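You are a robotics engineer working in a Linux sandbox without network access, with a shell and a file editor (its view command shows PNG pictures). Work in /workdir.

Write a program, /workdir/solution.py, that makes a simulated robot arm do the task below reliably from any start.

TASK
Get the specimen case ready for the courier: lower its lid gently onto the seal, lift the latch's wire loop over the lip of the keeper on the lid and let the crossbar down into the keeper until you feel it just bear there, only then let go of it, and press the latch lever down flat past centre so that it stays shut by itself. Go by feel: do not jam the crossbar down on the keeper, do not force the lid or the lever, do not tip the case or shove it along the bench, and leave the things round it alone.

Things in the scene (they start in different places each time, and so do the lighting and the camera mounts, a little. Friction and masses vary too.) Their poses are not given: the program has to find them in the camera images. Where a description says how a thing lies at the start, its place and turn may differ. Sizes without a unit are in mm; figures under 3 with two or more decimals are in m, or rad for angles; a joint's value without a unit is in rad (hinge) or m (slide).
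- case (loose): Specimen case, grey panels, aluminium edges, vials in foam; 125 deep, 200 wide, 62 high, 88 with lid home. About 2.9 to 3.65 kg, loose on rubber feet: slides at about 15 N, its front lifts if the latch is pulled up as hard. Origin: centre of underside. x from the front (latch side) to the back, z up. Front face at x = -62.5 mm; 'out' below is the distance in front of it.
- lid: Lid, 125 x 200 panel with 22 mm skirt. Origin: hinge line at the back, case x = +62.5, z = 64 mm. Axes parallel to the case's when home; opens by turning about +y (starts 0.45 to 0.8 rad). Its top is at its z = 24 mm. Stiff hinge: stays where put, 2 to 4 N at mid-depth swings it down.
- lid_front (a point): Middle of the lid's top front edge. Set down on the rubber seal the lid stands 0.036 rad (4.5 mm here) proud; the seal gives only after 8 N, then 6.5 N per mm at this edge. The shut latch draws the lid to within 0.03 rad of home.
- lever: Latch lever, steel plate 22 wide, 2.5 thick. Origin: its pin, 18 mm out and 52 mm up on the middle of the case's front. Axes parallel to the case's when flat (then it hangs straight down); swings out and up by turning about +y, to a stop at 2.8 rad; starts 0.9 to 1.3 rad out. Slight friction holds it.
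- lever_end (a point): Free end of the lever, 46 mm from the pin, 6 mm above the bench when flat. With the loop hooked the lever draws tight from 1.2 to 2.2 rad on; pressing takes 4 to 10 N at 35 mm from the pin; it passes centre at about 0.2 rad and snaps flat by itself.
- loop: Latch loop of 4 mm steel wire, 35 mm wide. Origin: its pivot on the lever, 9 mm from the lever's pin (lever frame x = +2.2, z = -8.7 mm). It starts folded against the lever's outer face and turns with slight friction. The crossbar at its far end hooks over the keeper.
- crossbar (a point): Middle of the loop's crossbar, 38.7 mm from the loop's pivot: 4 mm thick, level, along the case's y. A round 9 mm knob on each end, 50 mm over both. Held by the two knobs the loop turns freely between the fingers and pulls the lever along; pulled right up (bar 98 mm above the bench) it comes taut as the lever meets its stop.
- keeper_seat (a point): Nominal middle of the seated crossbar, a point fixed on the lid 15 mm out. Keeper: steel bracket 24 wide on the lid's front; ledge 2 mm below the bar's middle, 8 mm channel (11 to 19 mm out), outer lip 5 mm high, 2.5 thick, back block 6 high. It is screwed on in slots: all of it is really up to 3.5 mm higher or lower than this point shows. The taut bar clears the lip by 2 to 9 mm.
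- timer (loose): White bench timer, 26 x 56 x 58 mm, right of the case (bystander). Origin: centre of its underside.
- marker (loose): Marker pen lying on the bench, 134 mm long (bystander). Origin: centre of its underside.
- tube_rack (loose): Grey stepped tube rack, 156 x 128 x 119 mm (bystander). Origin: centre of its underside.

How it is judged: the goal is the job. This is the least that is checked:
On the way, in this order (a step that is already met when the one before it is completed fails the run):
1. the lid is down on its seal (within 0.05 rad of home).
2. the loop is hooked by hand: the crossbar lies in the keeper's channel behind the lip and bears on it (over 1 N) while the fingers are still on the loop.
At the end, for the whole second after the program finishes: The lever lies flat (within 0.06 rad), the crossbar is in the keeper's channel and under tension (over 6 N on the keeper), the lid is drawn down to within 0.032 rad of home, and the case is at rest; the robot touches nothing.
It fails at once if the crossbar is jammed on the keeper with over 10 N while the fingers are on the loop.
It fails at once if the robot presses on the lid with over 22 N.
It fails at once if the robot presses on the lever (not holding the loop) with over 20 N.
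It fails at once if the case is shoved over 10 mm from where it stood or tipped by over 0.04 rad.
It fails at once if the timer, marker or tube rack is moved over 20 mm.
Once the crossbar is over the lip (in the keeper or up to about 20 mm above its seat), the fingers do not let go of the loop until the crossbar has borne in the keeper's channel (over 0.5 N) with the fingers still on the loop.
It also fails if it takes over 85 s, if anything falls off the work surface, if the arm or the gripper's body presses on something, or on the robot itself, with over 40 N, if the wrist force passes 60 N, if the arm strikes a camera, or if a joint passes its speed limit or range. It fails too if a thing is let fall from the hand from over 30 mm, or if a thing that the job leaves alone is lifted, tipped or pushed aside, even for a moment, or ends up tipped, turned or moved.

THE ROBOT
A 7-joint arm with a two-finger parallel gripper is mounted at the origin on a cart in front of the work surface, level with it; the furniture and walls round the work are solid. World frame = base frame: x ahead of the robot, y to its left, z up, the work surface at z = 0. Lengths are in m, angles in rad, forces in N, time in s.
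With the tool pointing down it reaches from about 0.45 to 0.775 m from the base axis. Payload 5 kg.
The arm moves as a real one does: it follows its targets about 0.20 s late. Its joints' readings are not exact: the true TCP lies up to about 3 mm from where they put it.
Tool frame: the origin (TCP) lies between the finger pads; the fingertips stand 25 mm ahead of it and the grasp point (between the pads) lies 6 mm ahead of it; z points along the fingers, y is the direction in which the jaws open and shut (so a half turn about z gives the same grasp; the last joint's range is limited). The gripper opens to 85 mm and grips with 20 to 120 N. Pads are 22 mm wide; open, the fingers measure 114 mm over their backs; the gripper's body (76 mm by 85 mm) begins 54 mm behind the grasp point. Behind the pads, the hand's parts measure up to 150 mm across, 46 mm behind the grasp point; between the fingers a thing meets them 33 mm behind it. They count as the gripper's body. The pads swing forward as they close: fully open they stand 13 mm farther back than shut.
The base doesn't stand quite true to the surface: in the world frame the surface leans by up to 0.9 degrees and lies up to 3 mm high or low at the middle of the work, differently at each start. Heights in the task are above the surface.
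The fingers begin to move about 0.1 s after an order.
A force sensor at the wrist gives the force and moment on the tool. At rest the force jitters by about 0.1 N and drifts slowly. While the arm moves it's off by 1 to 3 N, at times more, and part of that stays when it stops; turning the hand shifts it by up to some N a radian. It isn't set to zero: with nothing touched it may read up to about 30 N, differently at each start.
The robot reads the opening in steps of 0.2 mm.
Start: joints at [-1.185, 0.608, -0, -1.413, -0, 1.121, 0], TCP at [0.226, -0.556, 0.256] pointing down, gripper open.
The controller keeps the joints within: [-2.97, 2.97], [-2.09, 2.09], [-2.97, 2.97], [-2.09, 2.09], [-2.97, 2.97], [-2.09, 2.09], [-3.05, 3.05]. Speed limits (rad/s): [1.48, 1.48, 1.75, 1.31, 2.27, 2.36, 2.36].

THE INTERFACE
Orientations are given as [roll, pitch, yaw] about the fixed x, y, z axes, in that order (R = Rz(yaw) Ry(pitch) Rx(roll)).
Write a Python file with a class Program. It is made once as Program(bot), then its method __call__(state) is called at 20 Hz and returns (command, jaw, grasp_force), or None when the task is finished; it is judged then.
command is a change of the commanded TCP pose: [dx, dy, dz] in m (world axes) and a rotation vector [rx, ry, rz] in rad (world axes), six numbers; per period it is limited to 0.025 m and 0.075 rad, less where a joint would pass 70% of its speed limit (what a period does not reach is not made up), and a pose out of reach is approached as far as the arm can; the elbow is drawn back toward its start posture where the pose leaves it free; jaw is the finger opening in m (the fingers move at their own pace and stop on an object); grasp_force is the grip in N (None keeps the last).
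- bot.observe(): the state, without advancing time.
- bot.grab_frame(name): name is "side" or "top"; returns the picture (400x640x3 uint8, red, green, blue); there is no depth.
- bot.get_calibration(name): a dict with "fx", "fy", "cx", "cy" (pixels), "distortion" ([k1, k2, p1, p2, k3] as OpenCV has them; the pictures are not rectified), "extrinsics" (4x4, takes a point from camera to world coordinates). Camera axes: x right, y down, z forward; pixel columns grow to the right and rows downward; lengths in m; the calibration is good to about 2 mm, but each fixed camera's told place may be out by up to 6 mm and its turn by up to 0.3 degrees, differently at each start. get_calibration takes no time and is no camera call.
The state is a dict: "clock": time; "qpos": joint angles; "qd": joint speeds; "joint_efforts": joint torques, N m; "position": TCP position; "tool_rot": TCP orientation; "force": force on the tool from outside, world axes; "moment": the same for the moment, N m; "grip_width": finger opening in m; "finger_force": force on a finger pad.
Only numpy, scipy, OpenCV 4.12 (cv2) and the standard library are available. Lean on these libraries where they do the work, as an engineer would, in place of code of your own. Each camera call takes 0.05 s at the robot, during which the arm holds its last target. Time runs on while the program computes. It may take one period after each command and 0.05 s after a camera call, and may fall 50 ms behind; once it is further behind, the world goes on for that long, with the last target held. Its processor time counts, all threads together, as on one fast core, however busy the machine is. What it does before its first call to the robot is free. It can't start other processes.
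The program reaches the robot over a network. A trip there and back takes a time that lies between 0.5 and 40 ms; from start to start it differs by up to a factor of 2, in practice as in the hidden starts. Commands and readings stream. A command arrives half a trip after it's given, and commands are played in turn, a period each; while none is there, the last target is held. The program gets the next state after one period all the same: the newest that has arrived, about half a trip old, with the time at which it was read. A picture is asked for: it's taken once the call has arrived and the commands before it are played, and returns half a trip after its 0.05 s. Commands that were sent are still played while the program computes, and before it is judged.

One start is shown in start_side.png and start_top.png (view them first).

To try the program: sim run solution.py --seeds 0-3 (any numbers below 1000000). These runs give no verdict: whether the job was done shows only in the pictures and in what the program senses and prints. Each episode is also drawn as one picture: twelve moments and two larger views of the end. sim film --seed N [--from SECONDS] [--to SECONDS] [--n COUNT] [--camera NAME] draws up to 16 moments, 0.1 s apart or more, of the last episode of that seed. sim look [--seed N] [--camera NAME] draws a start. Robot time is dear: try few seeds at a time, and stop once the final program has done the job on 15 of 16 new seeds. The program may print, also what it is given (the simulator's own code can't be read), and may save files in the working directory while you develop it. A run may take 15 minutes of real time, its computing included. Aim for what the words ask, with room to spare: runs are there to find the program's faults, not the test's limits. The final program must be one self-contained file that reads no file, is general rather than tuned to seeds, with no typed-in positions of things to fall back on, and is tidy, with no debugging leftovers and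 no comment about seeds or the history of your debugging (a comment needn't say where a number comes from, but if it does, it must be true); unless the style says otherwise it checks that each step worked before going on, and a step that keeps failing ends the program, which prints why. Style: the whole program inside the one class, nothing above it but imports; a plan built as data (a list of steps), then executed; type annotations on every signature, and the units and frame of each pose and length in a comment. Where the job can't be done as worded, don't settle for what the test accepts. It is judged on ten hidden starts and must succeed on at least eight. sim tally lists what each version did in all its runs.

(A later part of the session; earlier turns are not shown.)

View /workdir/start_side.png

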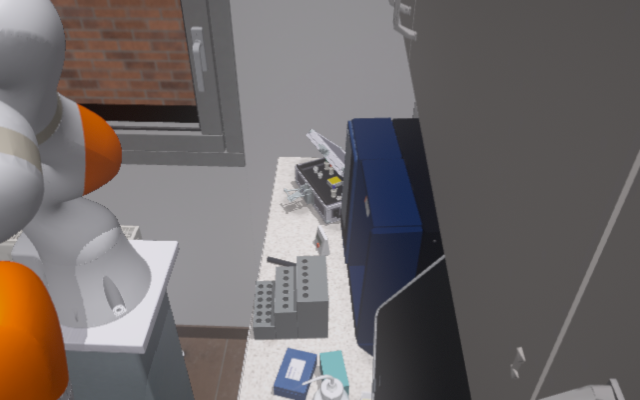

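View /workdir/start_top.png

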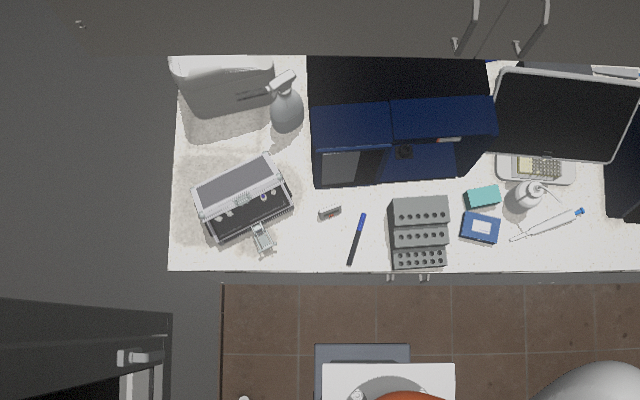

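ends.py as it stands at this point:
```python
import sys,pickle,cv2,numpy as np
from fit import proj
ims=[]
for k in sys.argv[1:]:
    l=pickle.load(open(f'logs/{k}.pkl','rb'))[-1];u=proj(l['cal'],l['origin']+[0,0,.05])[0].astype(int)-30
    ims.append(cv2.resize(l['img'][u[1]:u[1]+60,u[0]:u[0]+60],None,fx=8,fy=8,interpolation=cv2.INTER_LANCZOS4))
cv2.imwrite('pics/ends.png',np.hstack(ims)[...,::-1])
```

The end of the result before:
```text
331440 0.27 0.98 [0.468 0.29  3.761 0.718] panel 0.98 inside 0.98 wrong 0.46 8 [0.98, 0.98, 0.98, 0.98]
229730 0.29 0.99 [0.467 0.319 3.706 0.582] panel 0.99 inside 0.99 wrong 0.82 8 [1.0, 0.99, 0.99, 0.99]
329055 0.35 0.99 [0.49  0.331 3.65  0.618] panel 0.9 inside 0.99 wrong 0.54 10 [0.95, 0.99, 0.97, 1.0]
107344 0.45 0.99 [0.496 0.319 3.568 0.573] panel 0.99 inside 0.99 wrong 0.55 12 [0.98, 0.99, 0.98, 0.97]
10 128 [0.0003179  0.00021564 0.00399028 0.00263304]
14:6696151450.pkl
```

```bash
cd /workdir; sim run solution.py --seeds 200-203; sim run solution.py --seeds 113
```

```text
seed 200: ran (69.46 s, 0.34 s of it while the program computed)
  peaks (forces smoothed over 0.04 s; joint_speed as a share of its limit): {'wrist_N': 7.83, 'joint_speed': 0.45}
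  printed:
      0.5 s  find the case: front at (0.470, 0.350) m, facing 3.59 rad, lid at 0.63 rad, 100% of edges match
      4.9 s  swing round to the case: 0.0 mm off
     14.9 s  lower the lid: on the seal, +0.2 mm from the expected height
     23.2 s  feel for the keeper: -3.5 mm from the expected depth
     26.1 s  park the crossbar: gave way at 0.3 N
     32.4 s  grip the knobs: +0.4 mm from the expected side position, 46.9 mm wide
     39.0 s  lift the loop: taut +0.3 mm from the expected height, friction 4.4 N
     54.0 s  hook the loop: seat 86.2 mm up, lip 2.2 mm further out, bearing 2.5 N over 1.6 N of friction
     55.9 s  let go of the loop: the hand is clear
     65.7 s  press the lever: pushed back with 3.0 N, lies at -0.04 rad
     68.1 s  withdraw: the hand is clear
    The case is latched.
seed 201: ran (67.74 s, 0.35 s of it while the program computed)
  peaks (forces smoothed over 0.04 s; joint_speed as a share of its limit): {'wrist_N': 8.51, 'joint_speed': 0.47}
  printed:
      0.6 s  find the case: front at (0.511, 0.302) m, facing 3.74 rad, lid at 0.67 rad, 100% of edges match
      4.7 s  swing round to the case: 0.0 mm off
     15.9 s  lower the lid: on the seal, -1.9 mm from the expected height
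     22.5 s  feel for the keeper: +3.3 mm from the expected depth
     25.4 s  park the crossbar: gave way at 0.5 N
     31.6 s  grip the knobs: +4.8 mm from the expected side position, 46.9 mm wide
     38.4 s  lift the loop: taut +0.6 mm from the expected height, friction 4.3 N
     52.3 s  hook the loop: seat 87.4 mm up, lip 2.3 mm further out, bearing 2.6 N over 1.8 N of friction
     54.2 s  let go of the loop: the hand is clear
     64.0 s  press the lever: pushed back with 4.5 N, lies at -0.04 rad
     66.4 s  withdraw: the hand is clear
    The case is latched.
seed 202: ran (65.22 s, 0.36 s of it while the program computed)
  peaks (forces smoothed over 0.04 s; joint_speed as a share of its limit): {'wrist_N': 8.84, 'joint_speed': 0.4}
  printed:
      0.5 s  find the case: front at (0.450, 0.311) m, facing 3.78 rad, lid at 0.55 rad, 100% of edges match
      4.8 s  swing round to the case: 0.0 mm off
     15.2 s  lower the lid: on the seal, -2.4 mm from the expected height
     21.7 s  feel for the keeper: +3.6 mm from the expected depth
     24.6 s  park the crossbar: gave way at 0.5 N
     30.9 s  grip the knobs: -1.7 mm from the expected side position, 46.9 mm wide
     38.2 s  lift the loop: taut +1.3 mm from the expected height, friction 4.5 N
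     50.2 s  hook the loop: seat 89.4 mm up, lip 2.0 mm further out, bearing 2.5 N over 1.2 N of friction
     52.0 s  let go of the loop: the hand is clear
     61.5 s  press the lever: pushed back with 5.3 N, lies at -0.01 rad
     63.9 s  withdraw: the hand is clear
    The case is latched.
seed 203: ran (68.43 s, 0.26 s of it while the program computed)
  peaks (forces smoothed over 0.04 s; joint_speed as a share of its limit): {'wrist_N': 7.98, 'joint_speed': 0.45}
  printed:
      0.5 s  find the case: front at (0.491, 0.333) m, facing 3.61 rad, lid at 0.55 rad, 100% of edges match
      4.7 s  swing round to the case: 0.0 mm off
     14.7 s  lower the lid: on the seal, -0.4 mm from the expected height
     21.2 s  feel for the keeper: +3.6 mm from the expected depth
     24.1 s  park the crossbar: gave way at 0.3 N
     30.1 s  grip the knobs: +11.2 mm from the expected side position, 46.6 mm wide
     38.1 s  lift the loop: taut +2.4 mm from the expected height, friction 4.0 N
     53.2 s  hook the loop: seat 86.5 mm up, lip 2.6 mm further out, bearing 2.6 N over 2.0 N of friction
     55.1 s  let go of the loop: the hand is clear
     64.7 s  press the lever: pushed back with 4.3 N, lies at -0.02 rad
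     67.1 s  withdraw: the hand is clear
    The case is latched.
seed 200 drawn, picture: /workdir/pics/film_46_200.png
seed 201 drawn, picture: /workdir/pics/film_46_201.png
seed 202 drawn, picture: /workdir/pics/film_46_202.png
seed 203 drawn, picture: /workdir/pics/film_46_203.png
4 run
seed 113: ran (66.93 s, 0.3 s of it while the program computed)
  peaks (forces smoothed over 0.04 s; joint_speed as a share of its limit): {'wrist_N': 8.98, 'joint_speed': 0.45}
  printed:
      0.5 s  find the case: front at (0.501, 0.316) m, facing 3.74 rad, lid at 0.60 rad, 100% of edges match
      4.7 s  swing round to the case: 0.0 mm off
     14.0 s  lower the lid: on the seal, +1.8 mm from the expected height
     19.1 s  feel for the keeper: +9.2 mm from the expected depth
     22.0 s  park the crossbar: gave way at 0.7 N
     28.3 s  grip the knobs: +0.4 mm from the expected side position, 46.9 mm wide
     35.5 s  lift the loop: taut +1.2 mm from the expected height, friction 4.5 N
     51.7 s  hook the loop: seat 84.7 mm up, lip 2.2 mm further out, bearing 2.5 N over 1.6 N of friction
     53.6 s  let go of the loop: the hand is clear
     63.2 s  press the lever: pushed back with 2.7 N, lies at -0.02 rad
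     65.6 s  withdraw: the hand is clear
    The case is latched.
seed 113 drawn, picture: /workdir/pics/film_47_113.png
1 run
```

```bash
cd /workdir; sim run solution.py --seeds 204-209 | grep -v -E "swing|park|let go|withdraw|drawn"; for s in 111 112 114 115; do f=$(sim look --seed $s --camera top | awk '{print $2}'); python3 -c "
import cv2,pickle,numpy as np
a=cv2.imread('$f')[...,::-1].astype(float);b=pickle.load(open('d/6696151450.pkl','rb'))['top'][0];print($s,np.abs(a-b).mean())"; done
```

```text
seed 204: ran (66.29 s, 0.32 s of it while the program computed)
  peaks (forces smoothed over 0.04 s; joint_speed as a share of its limit): {'wrist_N': 8.43, 'joint_speed': 0.41}
  printed:
      0.5 s  find the case: front at (0.436, 0.353) m, facing 3.60 rad, lid at 0.44 rad, 100% of edges match
     13.1 s  lower the lid: on the seal, +2.1 mm from the expected height
     19.3 s  feel for the keeper: +4.7 mm from the expected depth
     28.4 s  grip the knobs: -3.2 mm from the expected side position, 46.9 mm wide
     35.5 s  lift the loop: taut +1.0 mm from the expected height, friction 4.7 N
     51.0 s  hook the loop: seat 85.4 mm up, lip 2.3 mm further out, bearing 2.4 N over 1.4 N of friction
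     62.6 s  press the lever: pushed back with 3.1 N, lies at -0.03 rad
    The case is latched.
seed 205: ran (70.31 s, 0.39 s of it while the program computed)
  peaks (forces smoothed over 0.04 s; joint_speed as a share of its limit): {'wrist_N': 7.6, 'joint_speed': 0.45}
  printed:
      0.6 s  find the case: front at (0.503, 0.316) m, facing 3.59 rad, lid at 0.58 rad, 100% of edges match
     14.8 s  lower the lid: on the seal, -0.3 mm from the expected height
     21.9 s  feel for the keeper: +1.4 mm from the expected depth
     31.1 s  grip the knobs: +2.9 mm from the expected side position, 46.9 mm wide
     38.1 s  lift the loop: taut +0.9 mm from the expected height, friction 4.3 N
     55.0 s  hook the loop: seat 84.1 mm up, lip 2.6 mm further out, bearing 2.5 N over 1.9 N of friction
     66.6 s  press the lever: pushed back with 2.1 N, lies at -0.03 rad
    The case is latched.
seed 206: ran (68.66 s, 0.22 s of it while the program computed)
  peaks (forces smoothed over 0.04 s; joint_speed as a share of its limit): {'wrist_N': 8.83, 'joint_speed': 0.44}
  printed:
      0.4 s  find the case: front at (0.457, 0.332) m, facing 3.64 rad, lid at 0.75 rad, 99% of edges match
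     16.8 s  lower the lid: on the seal, -3.5 mm from the expected height
     25.1 s  feel for the keeper: -3.3 mm from the expected depth
     34.3 s  grip the knobs: +1.7 mm from the expected side position, 46.9 mm wide
     41.2 s  lift the loop: taut +0.7 mm from the expected height, friction 4.4 N
     53.3 s  hook the loop: seat 89.5 mm up, lip 2.5 mm further out, bearing 2.4 N over 1.3 N of friction
     64.9 s  press the lever: pushed back with 5.3 N, lies at -0.03 rad
    The case is latched.
seed 207: ran (69.63 s, 0.14 s of it while the program computed)
  peaks (forces smoothed over 0.04 s; joint_speed as a share of its limit): {'wrist_N': 8.19, 'joint_speed': 0.42}
  printed:
      0.3 s  find the case: front at (0.442, 0.331) m, facing 3.74 rad, lid at 0.74 rad, 100% of edges match
     14.3 s  lower the lid: on the seal, +2.1 mm from the expected height
     22.7 s  feel for the keeper: -3.5 mm from the expected depth
     31.9 s  grip the knobs: +2.9 mm from the expected side position, 46.9 mm wide
     39.2 s  lift the loop: taut +1.3 mm from the expected height, friction 4.9 N
     54.5 s  hook the loop: seat 85.5 mm up, lip 1.9 mm further out, bearing 2.6 N over 1.4 N of friction
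     65.9 s  press the lever: pushed back with 2.8 N, lies at +0.00 rad
    The case is latched.
seed 208: ran (65.66 s, 0.46 s of it while the program computed)
  peaks (forces smoothed over 0.04 s; joint_speed as a share of its limit): {'wrist_N': 9.26, 'joint_speed': 0.46}
  printed:
      0.7 s  find the case: front at (0.488, 0.310) m, facing 3.72 rad, lid at 0.77 rad, 100% of edges match
     15.3 s  lower the lid: on the seal, +1.0 mm from the expected height
     22.5 s  feel for the keeper: +1.0 mm from the expected depth
     31.8 s  grip the knobs: +1.8 mm from the expected side position, 46.9 mm wide
     39.0 s  lift the loop: taut +1.1 mm from the expected height, friction 4.2 N
     50.4 s  hook the loop: seat 90.1 mm up, lip 1.9 mm further out, bearing 2.5 N over 2.0 N of friction
     61.9 s  press the lever: pushed back with 5.1 N, lies at -0.02 rad
    The case is latched.
seed 209: ran (65.87 s, 0.52 s of it while the program computed)
  peaks (forces smoothed over 0.04 s; joint_speed as a share of its limit): {'wrist_N': 7.88, 'joint_speed': 0.4}
  printed:
      0.7 s  find the case: front at (0.439, 0.293) m, facing 3.52 rad, lid at 0.50 rad, 100% of edges match
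     13.6 s  lower the lid: on the seal, +0.9 mm from the expected height
     21.9 s  feel for the keeper: -3.7 mm from the expected depth
     31.0 s  grip the knobs: -2.5 mm from the expected side position, 46.9 mm wide
     38.3 s  lift the loop: taut +1.4 mm from the expected height, friction 5.0 N
     51.0 s  hook the loop: seat 88.5 mm up, lip 1.7 mm further out, bearing 2.5 N over 1.1 N of friction
     62.1 s  press the lever: pushed back with 4.8 N, lies at +0.01 rad
    The case is latched.
6 run
111 28.591606770833334
112 2.4487942708333335
114 27.746393229166667
115 26.29119791666667
```

```bash
cd /workdir; sim run <(true) --seeds 0 >/dev/null 2>&1; cat > an.py <<'E'
import pickle,numpy as np,glob,cv2
np.set_printoptions(precision=2,suppress=True,linewidth=200)
im=np.full((900,1800,3),255,np.uint8);cols=[(0,0,255),(0,150,0),(255,0,0),(0,150,200),(200,0,200),(0,0,0),(150,150,0),(100,100,100)]
for j,k in enumerate([f for f in sorted(glob.glob('logs/*.pkl')) if f not in('logs/0.pkl','logs/1.pkl')]):
    L=pickle.load(open(k,'rb'));H=[l for l in L if l['tag']=='hook']
    z=np.array([l['tip'][2]+15 for l in H]);F=np.array([l['f'] for l in H]);u=np.array([l['tip'][0]-2 for l in H])
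    i=60+np.argmax(np.diff(z[60:])>0.01)
    b=np.median(F[i-18:i-8],0)
    print(k,'z',z[i].round(2),'u',u[i].round(2),'dF',F[i-5:i+1,2]-b[2],'dFx',(F[i-1:i+1,0]-b[0]).mean().round(2),'| bear z',z[-1].round(2),'u',u[-1].round(2),F[-5:].mean(0)-b)
    cv2.polylines(im,[np.c_[(z[50:i+1]-82)*55,800-F[50:i+1,2]*130].astype(np.int32)],False,cols[j%8],1,cv2.LINE_AA)
    P=[l for l in L if l['tag']=='press'];t=np.array([l['tilt'] for l in P]);tip=np.array([l['tip'] for l in P]);M=np.array([l['moment'] for l in P]);f=np.array([l['f'] for l in P]);ff=np.array([l['finger_force'] for l in P])
    e=tip+11*np.c_[-np.cos(t),0*t,np.sin(t)];th=np.arctan2(e[:,0]-18,52-e[:,2])-.035
    m=th<1.6;cv2.polylines(im,[np.c_[950+th[m]*500,800-ff[m]*250].astype(np.int32)],False,cols[j%8],1,cv2.LINE_AA);cv2.putText(im,f'{k} {z[i]:.1f}',(20,20+20*j),0,.6,cols[j%8])
for v in range(82,98):cv2.putText(im,str(v),((v-82)*55,860),0,.5,(0,0,0))
for v in np.arange(0,1.7,.2):cv2.putText(im,f'{v:.1f}',(int(950+v*500),860),0,.5,(0,0,0))
cv2.imwrite('pics/p1.png',im)
E
python3 an.py
```

View /workdir/pics/p1.png

```text
logs/2.pkl z 88.74 u 14.16 dF [0.21 0.8  1.44 2.12 2.89 3.  ] dFx 0.62 | bear z 88.7 u 13.52 [ 1.34 -0.11  2.51]
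logs/3.pkl z 86.39 u 14.15 dF [0.07 0.24 0.81 1.88 2.44 2.51] dFx 0.26 | bear z 86.35 u 13.56 [1.01 0.22 2.49]
logs/4.pkl z 84.04 u 14.11 dF [0.51 0.69 1.24 2.07 2.6  2.91] dFx 0.58 | bear z 83.99 u 13.86 [1.23 0.04 2.5 ]
logs/47720.pkl z 84.01 u 14.15 dF [-0.02  0.44  0.9   1.93  2.41  2.62] dFx 0.38 | bear z 83.93 u 13.77 [ 1.73 -0.16  2.52]
logs/47928.pkl z 89.52 u 14.2 dF [0.09 0.24 0.79 1.67 2.29 1.76] dFx 0.72 | bear z 89.44 u 13.66 [ 0.98 -0.07  2.4 ]
logs/49928.pkl z 85.88 u 14.15 dF [0.04 0.8  1.24 2.13 2.65 2.57] dFx 0.05 | bear z 85.8 u 13.36 [0.93 0.08 2.42]
```

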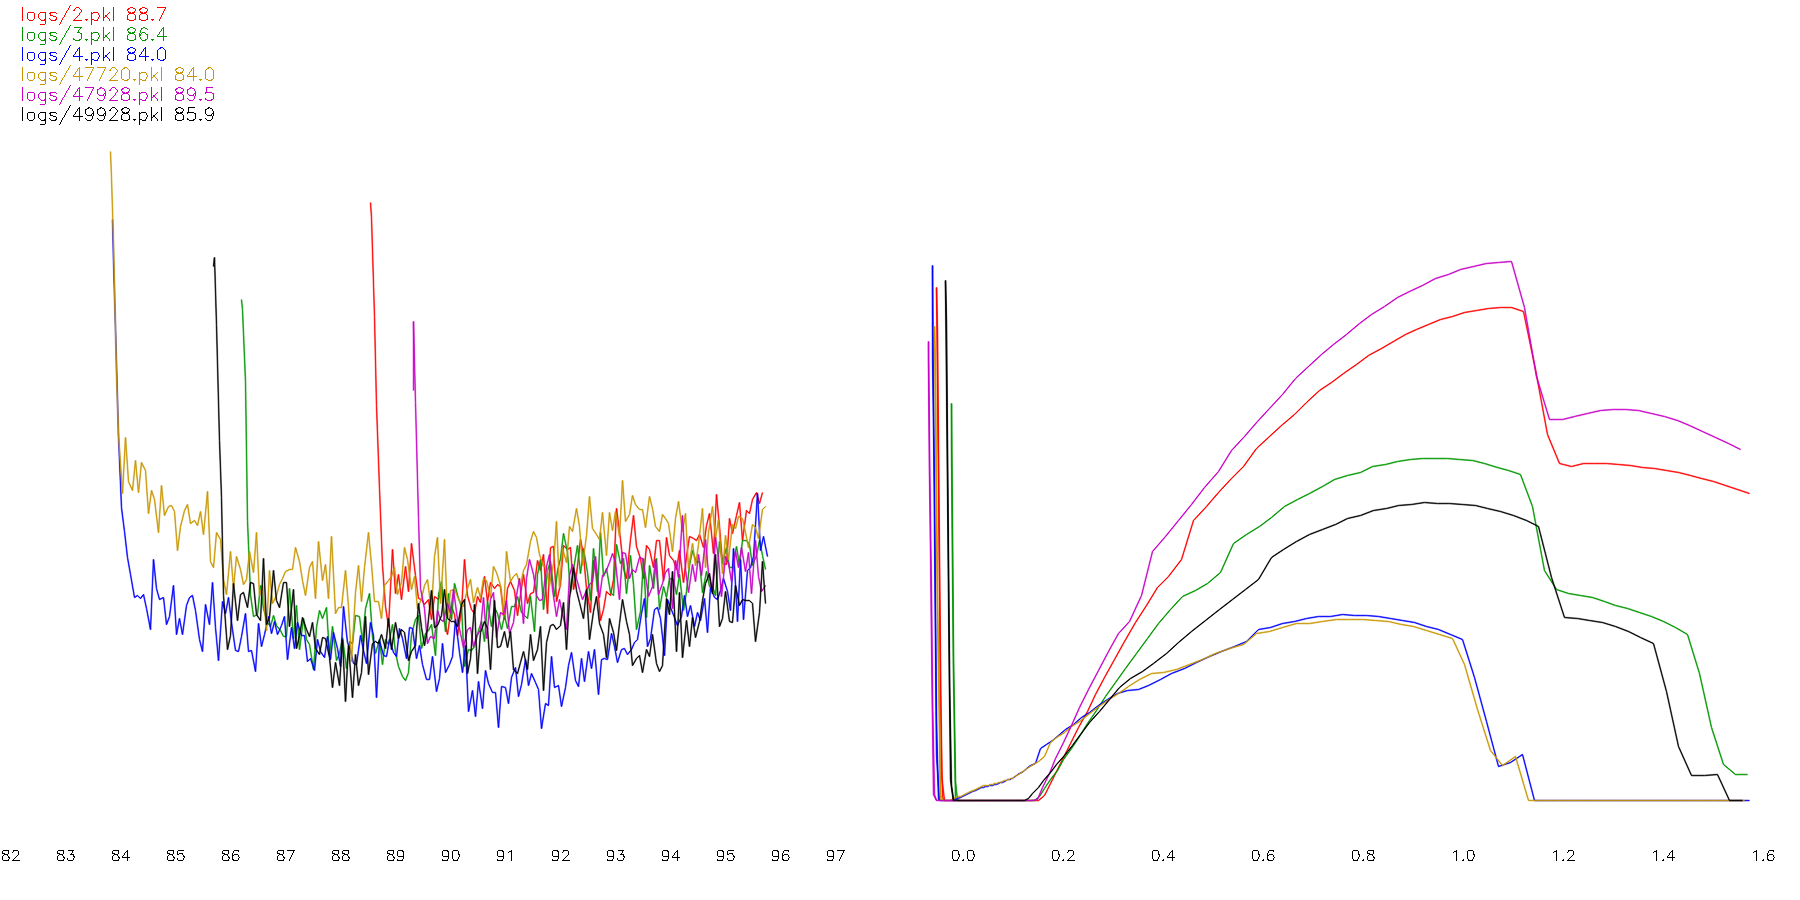

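```bash
cd /workdir; sim run solution.py --seeds 210-215 | grep -v -E "swing|park|let go|withdraw|drawn"; sim run solution.py --seeds 112; sim tally
```

```text
seed 210: ran (69.91 s, 0.57 s of it while the program computed)
  peaks (forces smoothed over 0.04 s; joint_speed as a share of its limit): {'wrist_N': 8.44, 'joint_speed': 0.41}
  printed:
      0.8 s  find the case: front at (0.459, 0.337) m, facing 3.75 rad, lid at 0.44 rad, 100% of edges match
     15.3 s  lower the lid: on the seal, -2.8 mm from the expected height
     24.4 s  feel for the keeper: -6.4 mm from the expected depth
     33.4 s  grip the knobs: -5.6 mm from the expected side position, 46.9 mm wide
     40.5 s  lift the loop: taut +1.0 mm from the expected height, friction 4.3 N
     54.7 s  hook the loop: seat 86.8 mm up, lip 1.8 mm further out, bearing 2.5 N over 1.8 N of friction
     66.2 s  press the lever: pushed back with 3.8 N, lies at -0.01 rad
    The case is latched.
seed 211: ran (67.47 s, 0.35 s of it while the program computed)
  peaks (forces smoothed over 0.04 s; joint_speed as a share of its limit): {'wrist_N': 8.33, 'joint_speed': 0.41}
  printed:
      0.5 s  find the case: front at (0.475, 0.288) m, facing 3.75 rad, lid at 0.55 rad, 100% of edges match
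     14.4 s  lower the lid: on the seal, -0.6 mm from the expected height
     22.4 s  feel for the keeper: -2.0 mm from the expected depth
     31.6 s  grip the knobs: +1.0 mm from the expected side position, 46.9 mm wide
     38.6 s  lift the loop: taut +1.0 mm from the expected height, friction 4.7 N
     52.3 s  hook the loop: seat 87.5 mm up, lip 2.0 mm further out, bearing 2.4 N over 1.2 N of friction
     63.7 s  press the lever: pushed back with 3.7 N, lies at -0.02 rad
    The case is latched.
seed 212: ran (65.88 s, 0.26 s of it while the program computed)
  peaks (forces smoothed over 0.04 s; joint_speed as a share of its limit): {'wrist_N': 9.03, 'joint_speed': 0.41}
  printed:
      0.5 s  find the case: front at (0.461, 0.322) m, facing 3.81 rad, lid at 0.49 rad, 98% of edges match
     13.7 s  lower the lid: on the seal, +0.9 mm from the expected height
     20.3 s  feel for the keeper: +3.4 mm from the expected depth
     29.5 s  grip the knobs: +0.8 mm from the expected side position, 46.6 mm wide
     37.0 s  lift the loop: taut +1.5 mm from the expected height, friction 4.2 N
     50.6 s  hook the loop: seat 87.8 mm up, lip 2.6 mm further out, bearing 2.5 N over 1.6 N of friction
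     62.1 s  press the lever: pushed back with 5.0 N, lies at -0.03 rad
    The case is latched.
seed 213: ran (69.34 s, 0.62 s of it while the program computed)
  peaks (forces smoothed over 0.04 s; joint_speed as a share of its limit): {'wrist_N': 8.49, 'joint_speed': 0.39}
  printed:
      0.8 s  find the case: front at (0.428, 0.314) m, facing 3.67 rad, lid at 0.57 rad, 99% of edges match
     14.6 s  lower the lid: on the seal, +0.1 mm from the expected height
     21.9 s  feel for the keeper: +0.6 mm from the expected depth
     30.8 s  grip the knobs: +5.5 mm from the expected side position, 46.9 mm wide
     37.7 s  lift the loop: taut +0.7 mm from the expected height, friction 4.5 N
     54.2 s  hook the loop: seat 84.2 mm up, lip 2.3 mm further out, bearing 2.5 N over 1.8 N of friction
     65.6 s  press the lever: pushed back with 2.3 N, lies at -0.02 rad
    The case is latched.
seed 214: ran (68.74 s, 0.14 s of it while the program computed)
  peaks (forces smoothed over 0.04 s; joint_speed as a share of its limit): {'wrist_N': 8.56, 'joint_speed': 0.42}
  printed:
      0.3 s  find the case: front at (0.460, 0.265) m, facing 3.85 rad, lid at 0.60 rad, 100% of edges match
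     13.4 s  lower the lid: on the seal, +1.3 mm from the expected height
     21.2 s  feel for the keeper: -1.2 mm from the expected depth
     30.1 s  grip the knobs: +0.0 mm from the expected side position, 46.9 mm wide
     36.5 s  lift the loop: taut +0.0 mm from the expected height, friction 4.1 N
     53.4 s  hook the loop: seat 83.8 mm up, lip 2.3 mm further out, bearing 2.5 N over 2.4 N of friction
     65.0 s  press the lever: pushed back with 1.5 N, lies at -0.03 rad
    The case is latched.
seed 215: ran (68.35 s, 0.23 s of it while the program computed)
  peaks (forces smoothed over 0.04 s; joint_speed as a share of its limit): {'wrist_N': 8.61, 'joint_speed': 0.44}
  printed:
      0.4 s  find the case: front at (0.478, 0.323) m, facing 3.83 rad, lid at 0.64 rad, 99% of edges match
     15.6 s  lower the lid: on the seal, -2.0 mm from the expected height
     22.7 s  feel for the keeper: +1.4 mm from the expected depth
     31.7 s  grip the knobs: +4.0 mm from the expected side position, 46.9 mm wide
     39.5 s  lift the loop: taut +2.0 mm from the expected height, friction 4.7 N
     53.5 s  hook the loop: seat 87.4 mm up, lip 2.0 mm further out, bearing 2.5 N over 1.3 N of friction
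     64.6 s  press the lever: pushed back with 4.3 N, lies at +0.01 rad
    The case is latched.
6 run
seed 112: ran (68.91 s, 0.38 s of it while the program computed)
  peaks (forces smoothed over 0.04 s; joint_speed as a share of its limit): {'wrist_N': 9.66, 'joint_speed': 0.39}
  printed:
      0.6 s  find the case: front at (0.420, 0.299) m, facing 3.53 rad, lid at 0.45 rad, 100% of edges match
      4.9 s  swing round to the case: 0.0 mm off
     15.6 s  lower the lid: on the seal, -5.1 mm from the expected height
     22.0 s  feel for the keeper: +4.3 mm from the expected depth
     24.9 s  park the crossbar: gave way at 0.7 N
     31.0 s  grip the knobs: +8.0 mm from the expected side position, 46.9 mm wide
     38.1 s  lift the loop: taut +1.0 mm from the expected height, friction 4.2 N
     53.7 s  hook the loop: seat 85.3 mm up, lip 2.4 mm further out, bearing 2.5 N over 2.4 N of friction
     55.7 s  let go of the loop: the hand is clear
     65.2 s  press the lever: pushed back with 2.7 N, lies at -0.01 rad
     67.6 s  withdraw: the hand is clear
    The case is latched.
seed 112 drawn, picture: /workdir/pics/film_60_112.png
1 run
version 1, grab.py: 8 runs, on seeds 0-7; peak wrist force 0 N, highest fall 0 mm, largest shift of a thing to be left alone 1 mm
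version 2, exp.py: 1 runs, on seeds 0; peak wrist force 15 N, highest fall 0 mm, largest shift of a thing to be left alone 0 mm
version 3, dev.py: 1 runs, on seeds 0; peak wrist force 9 N, highest fall 0 mm, largest shift of a thing to be left alone 0 mm
version 4, dev.py: 1 runs, on seeds 0; peak wrist force 12 N, highest fall 0 mm, largest shift of a thing to be left alone 0 mm
version 5, dev.py: 1 runs, on seeds 0; peak wrist force 8 N, highest fall 0 mm, largest shift of a thing to be left alone 0 mm
version 6, dev.py: 3 runs, on seeds 1-2,6; peak wrist force 50 N, highest fall 0 mm, largest shift of a thing to be left alone 1 mm
version 7, grab.py: 24 runs, on seeds 100-123; peak wrist force 0 N, highest fall 0 mm, largest shift of a thing to be left alone 1 mm
version 8, dev.py: 3 runs, on seeds 5-7; peak wrist force 9 N, highest fall 0 mm, largest shift of a thing to be left alone 0 mm
version 9, solution.py as it stands: 18 runs, on seeds 112-113,200-215; peak wrist force 10 N, highest fall 0 mm, largest shift of a thing to be left alone 1 mm
```

```bash
cd /workdir; python3 -c "
import cv2,glob,numpy as np
ims=[]
for s in list(range(200,216)):
    a=cv2.imread(sorted(glob.glob(f'pics/film_*_{s}.png'))[-1]);c=cv2.resize(a[815:935,840:960],None,fx=3,fy=3,interpolation=cv2.INTER_CUBIC);c=cv2.convertScaleAbs(c,alpha=1.4);cv2.putText(c,str(s),(5,350),0,.7,(0,0,255),2);ims.append(c)
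cv2.imwrite('pics/ends.png',np.vstack([np.hstack(ims[i:i+4]) for i in range(0,16,4)]))"
```

View /workdir/pics/ends.png

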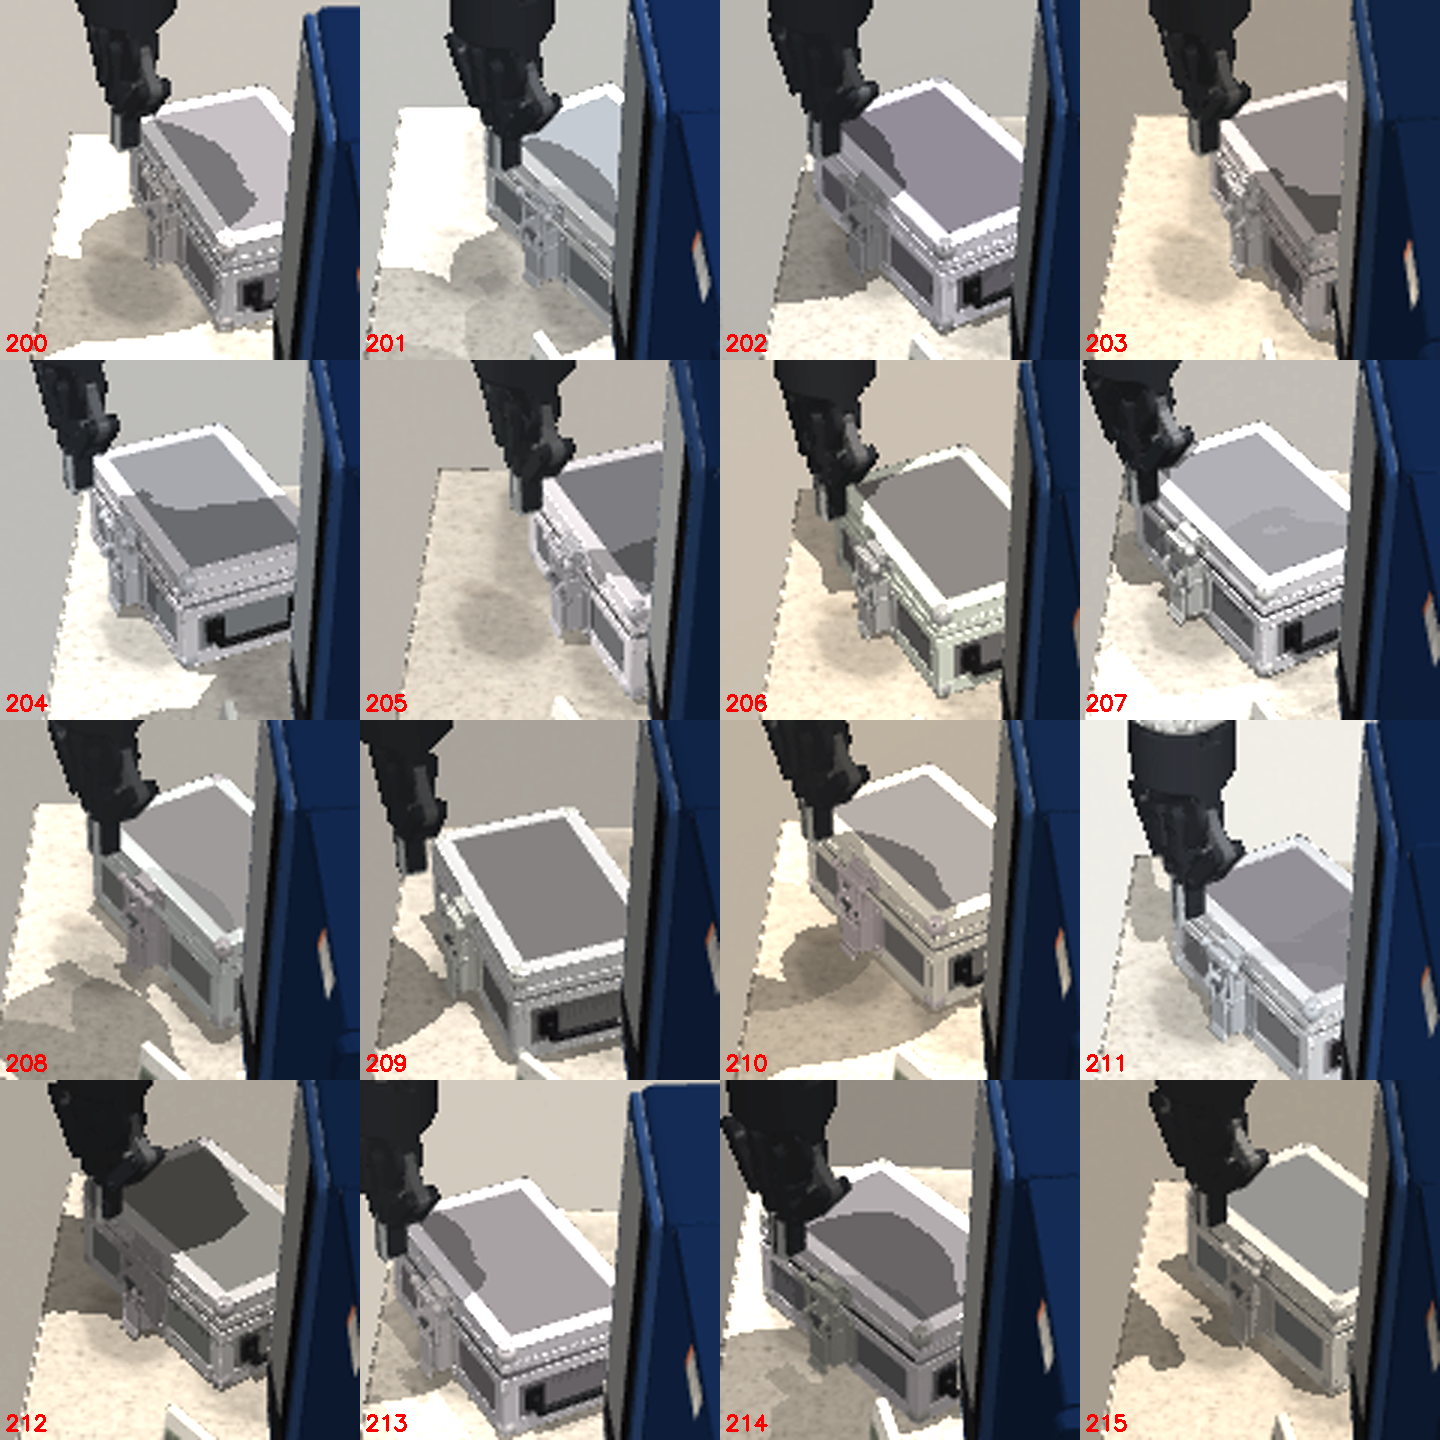

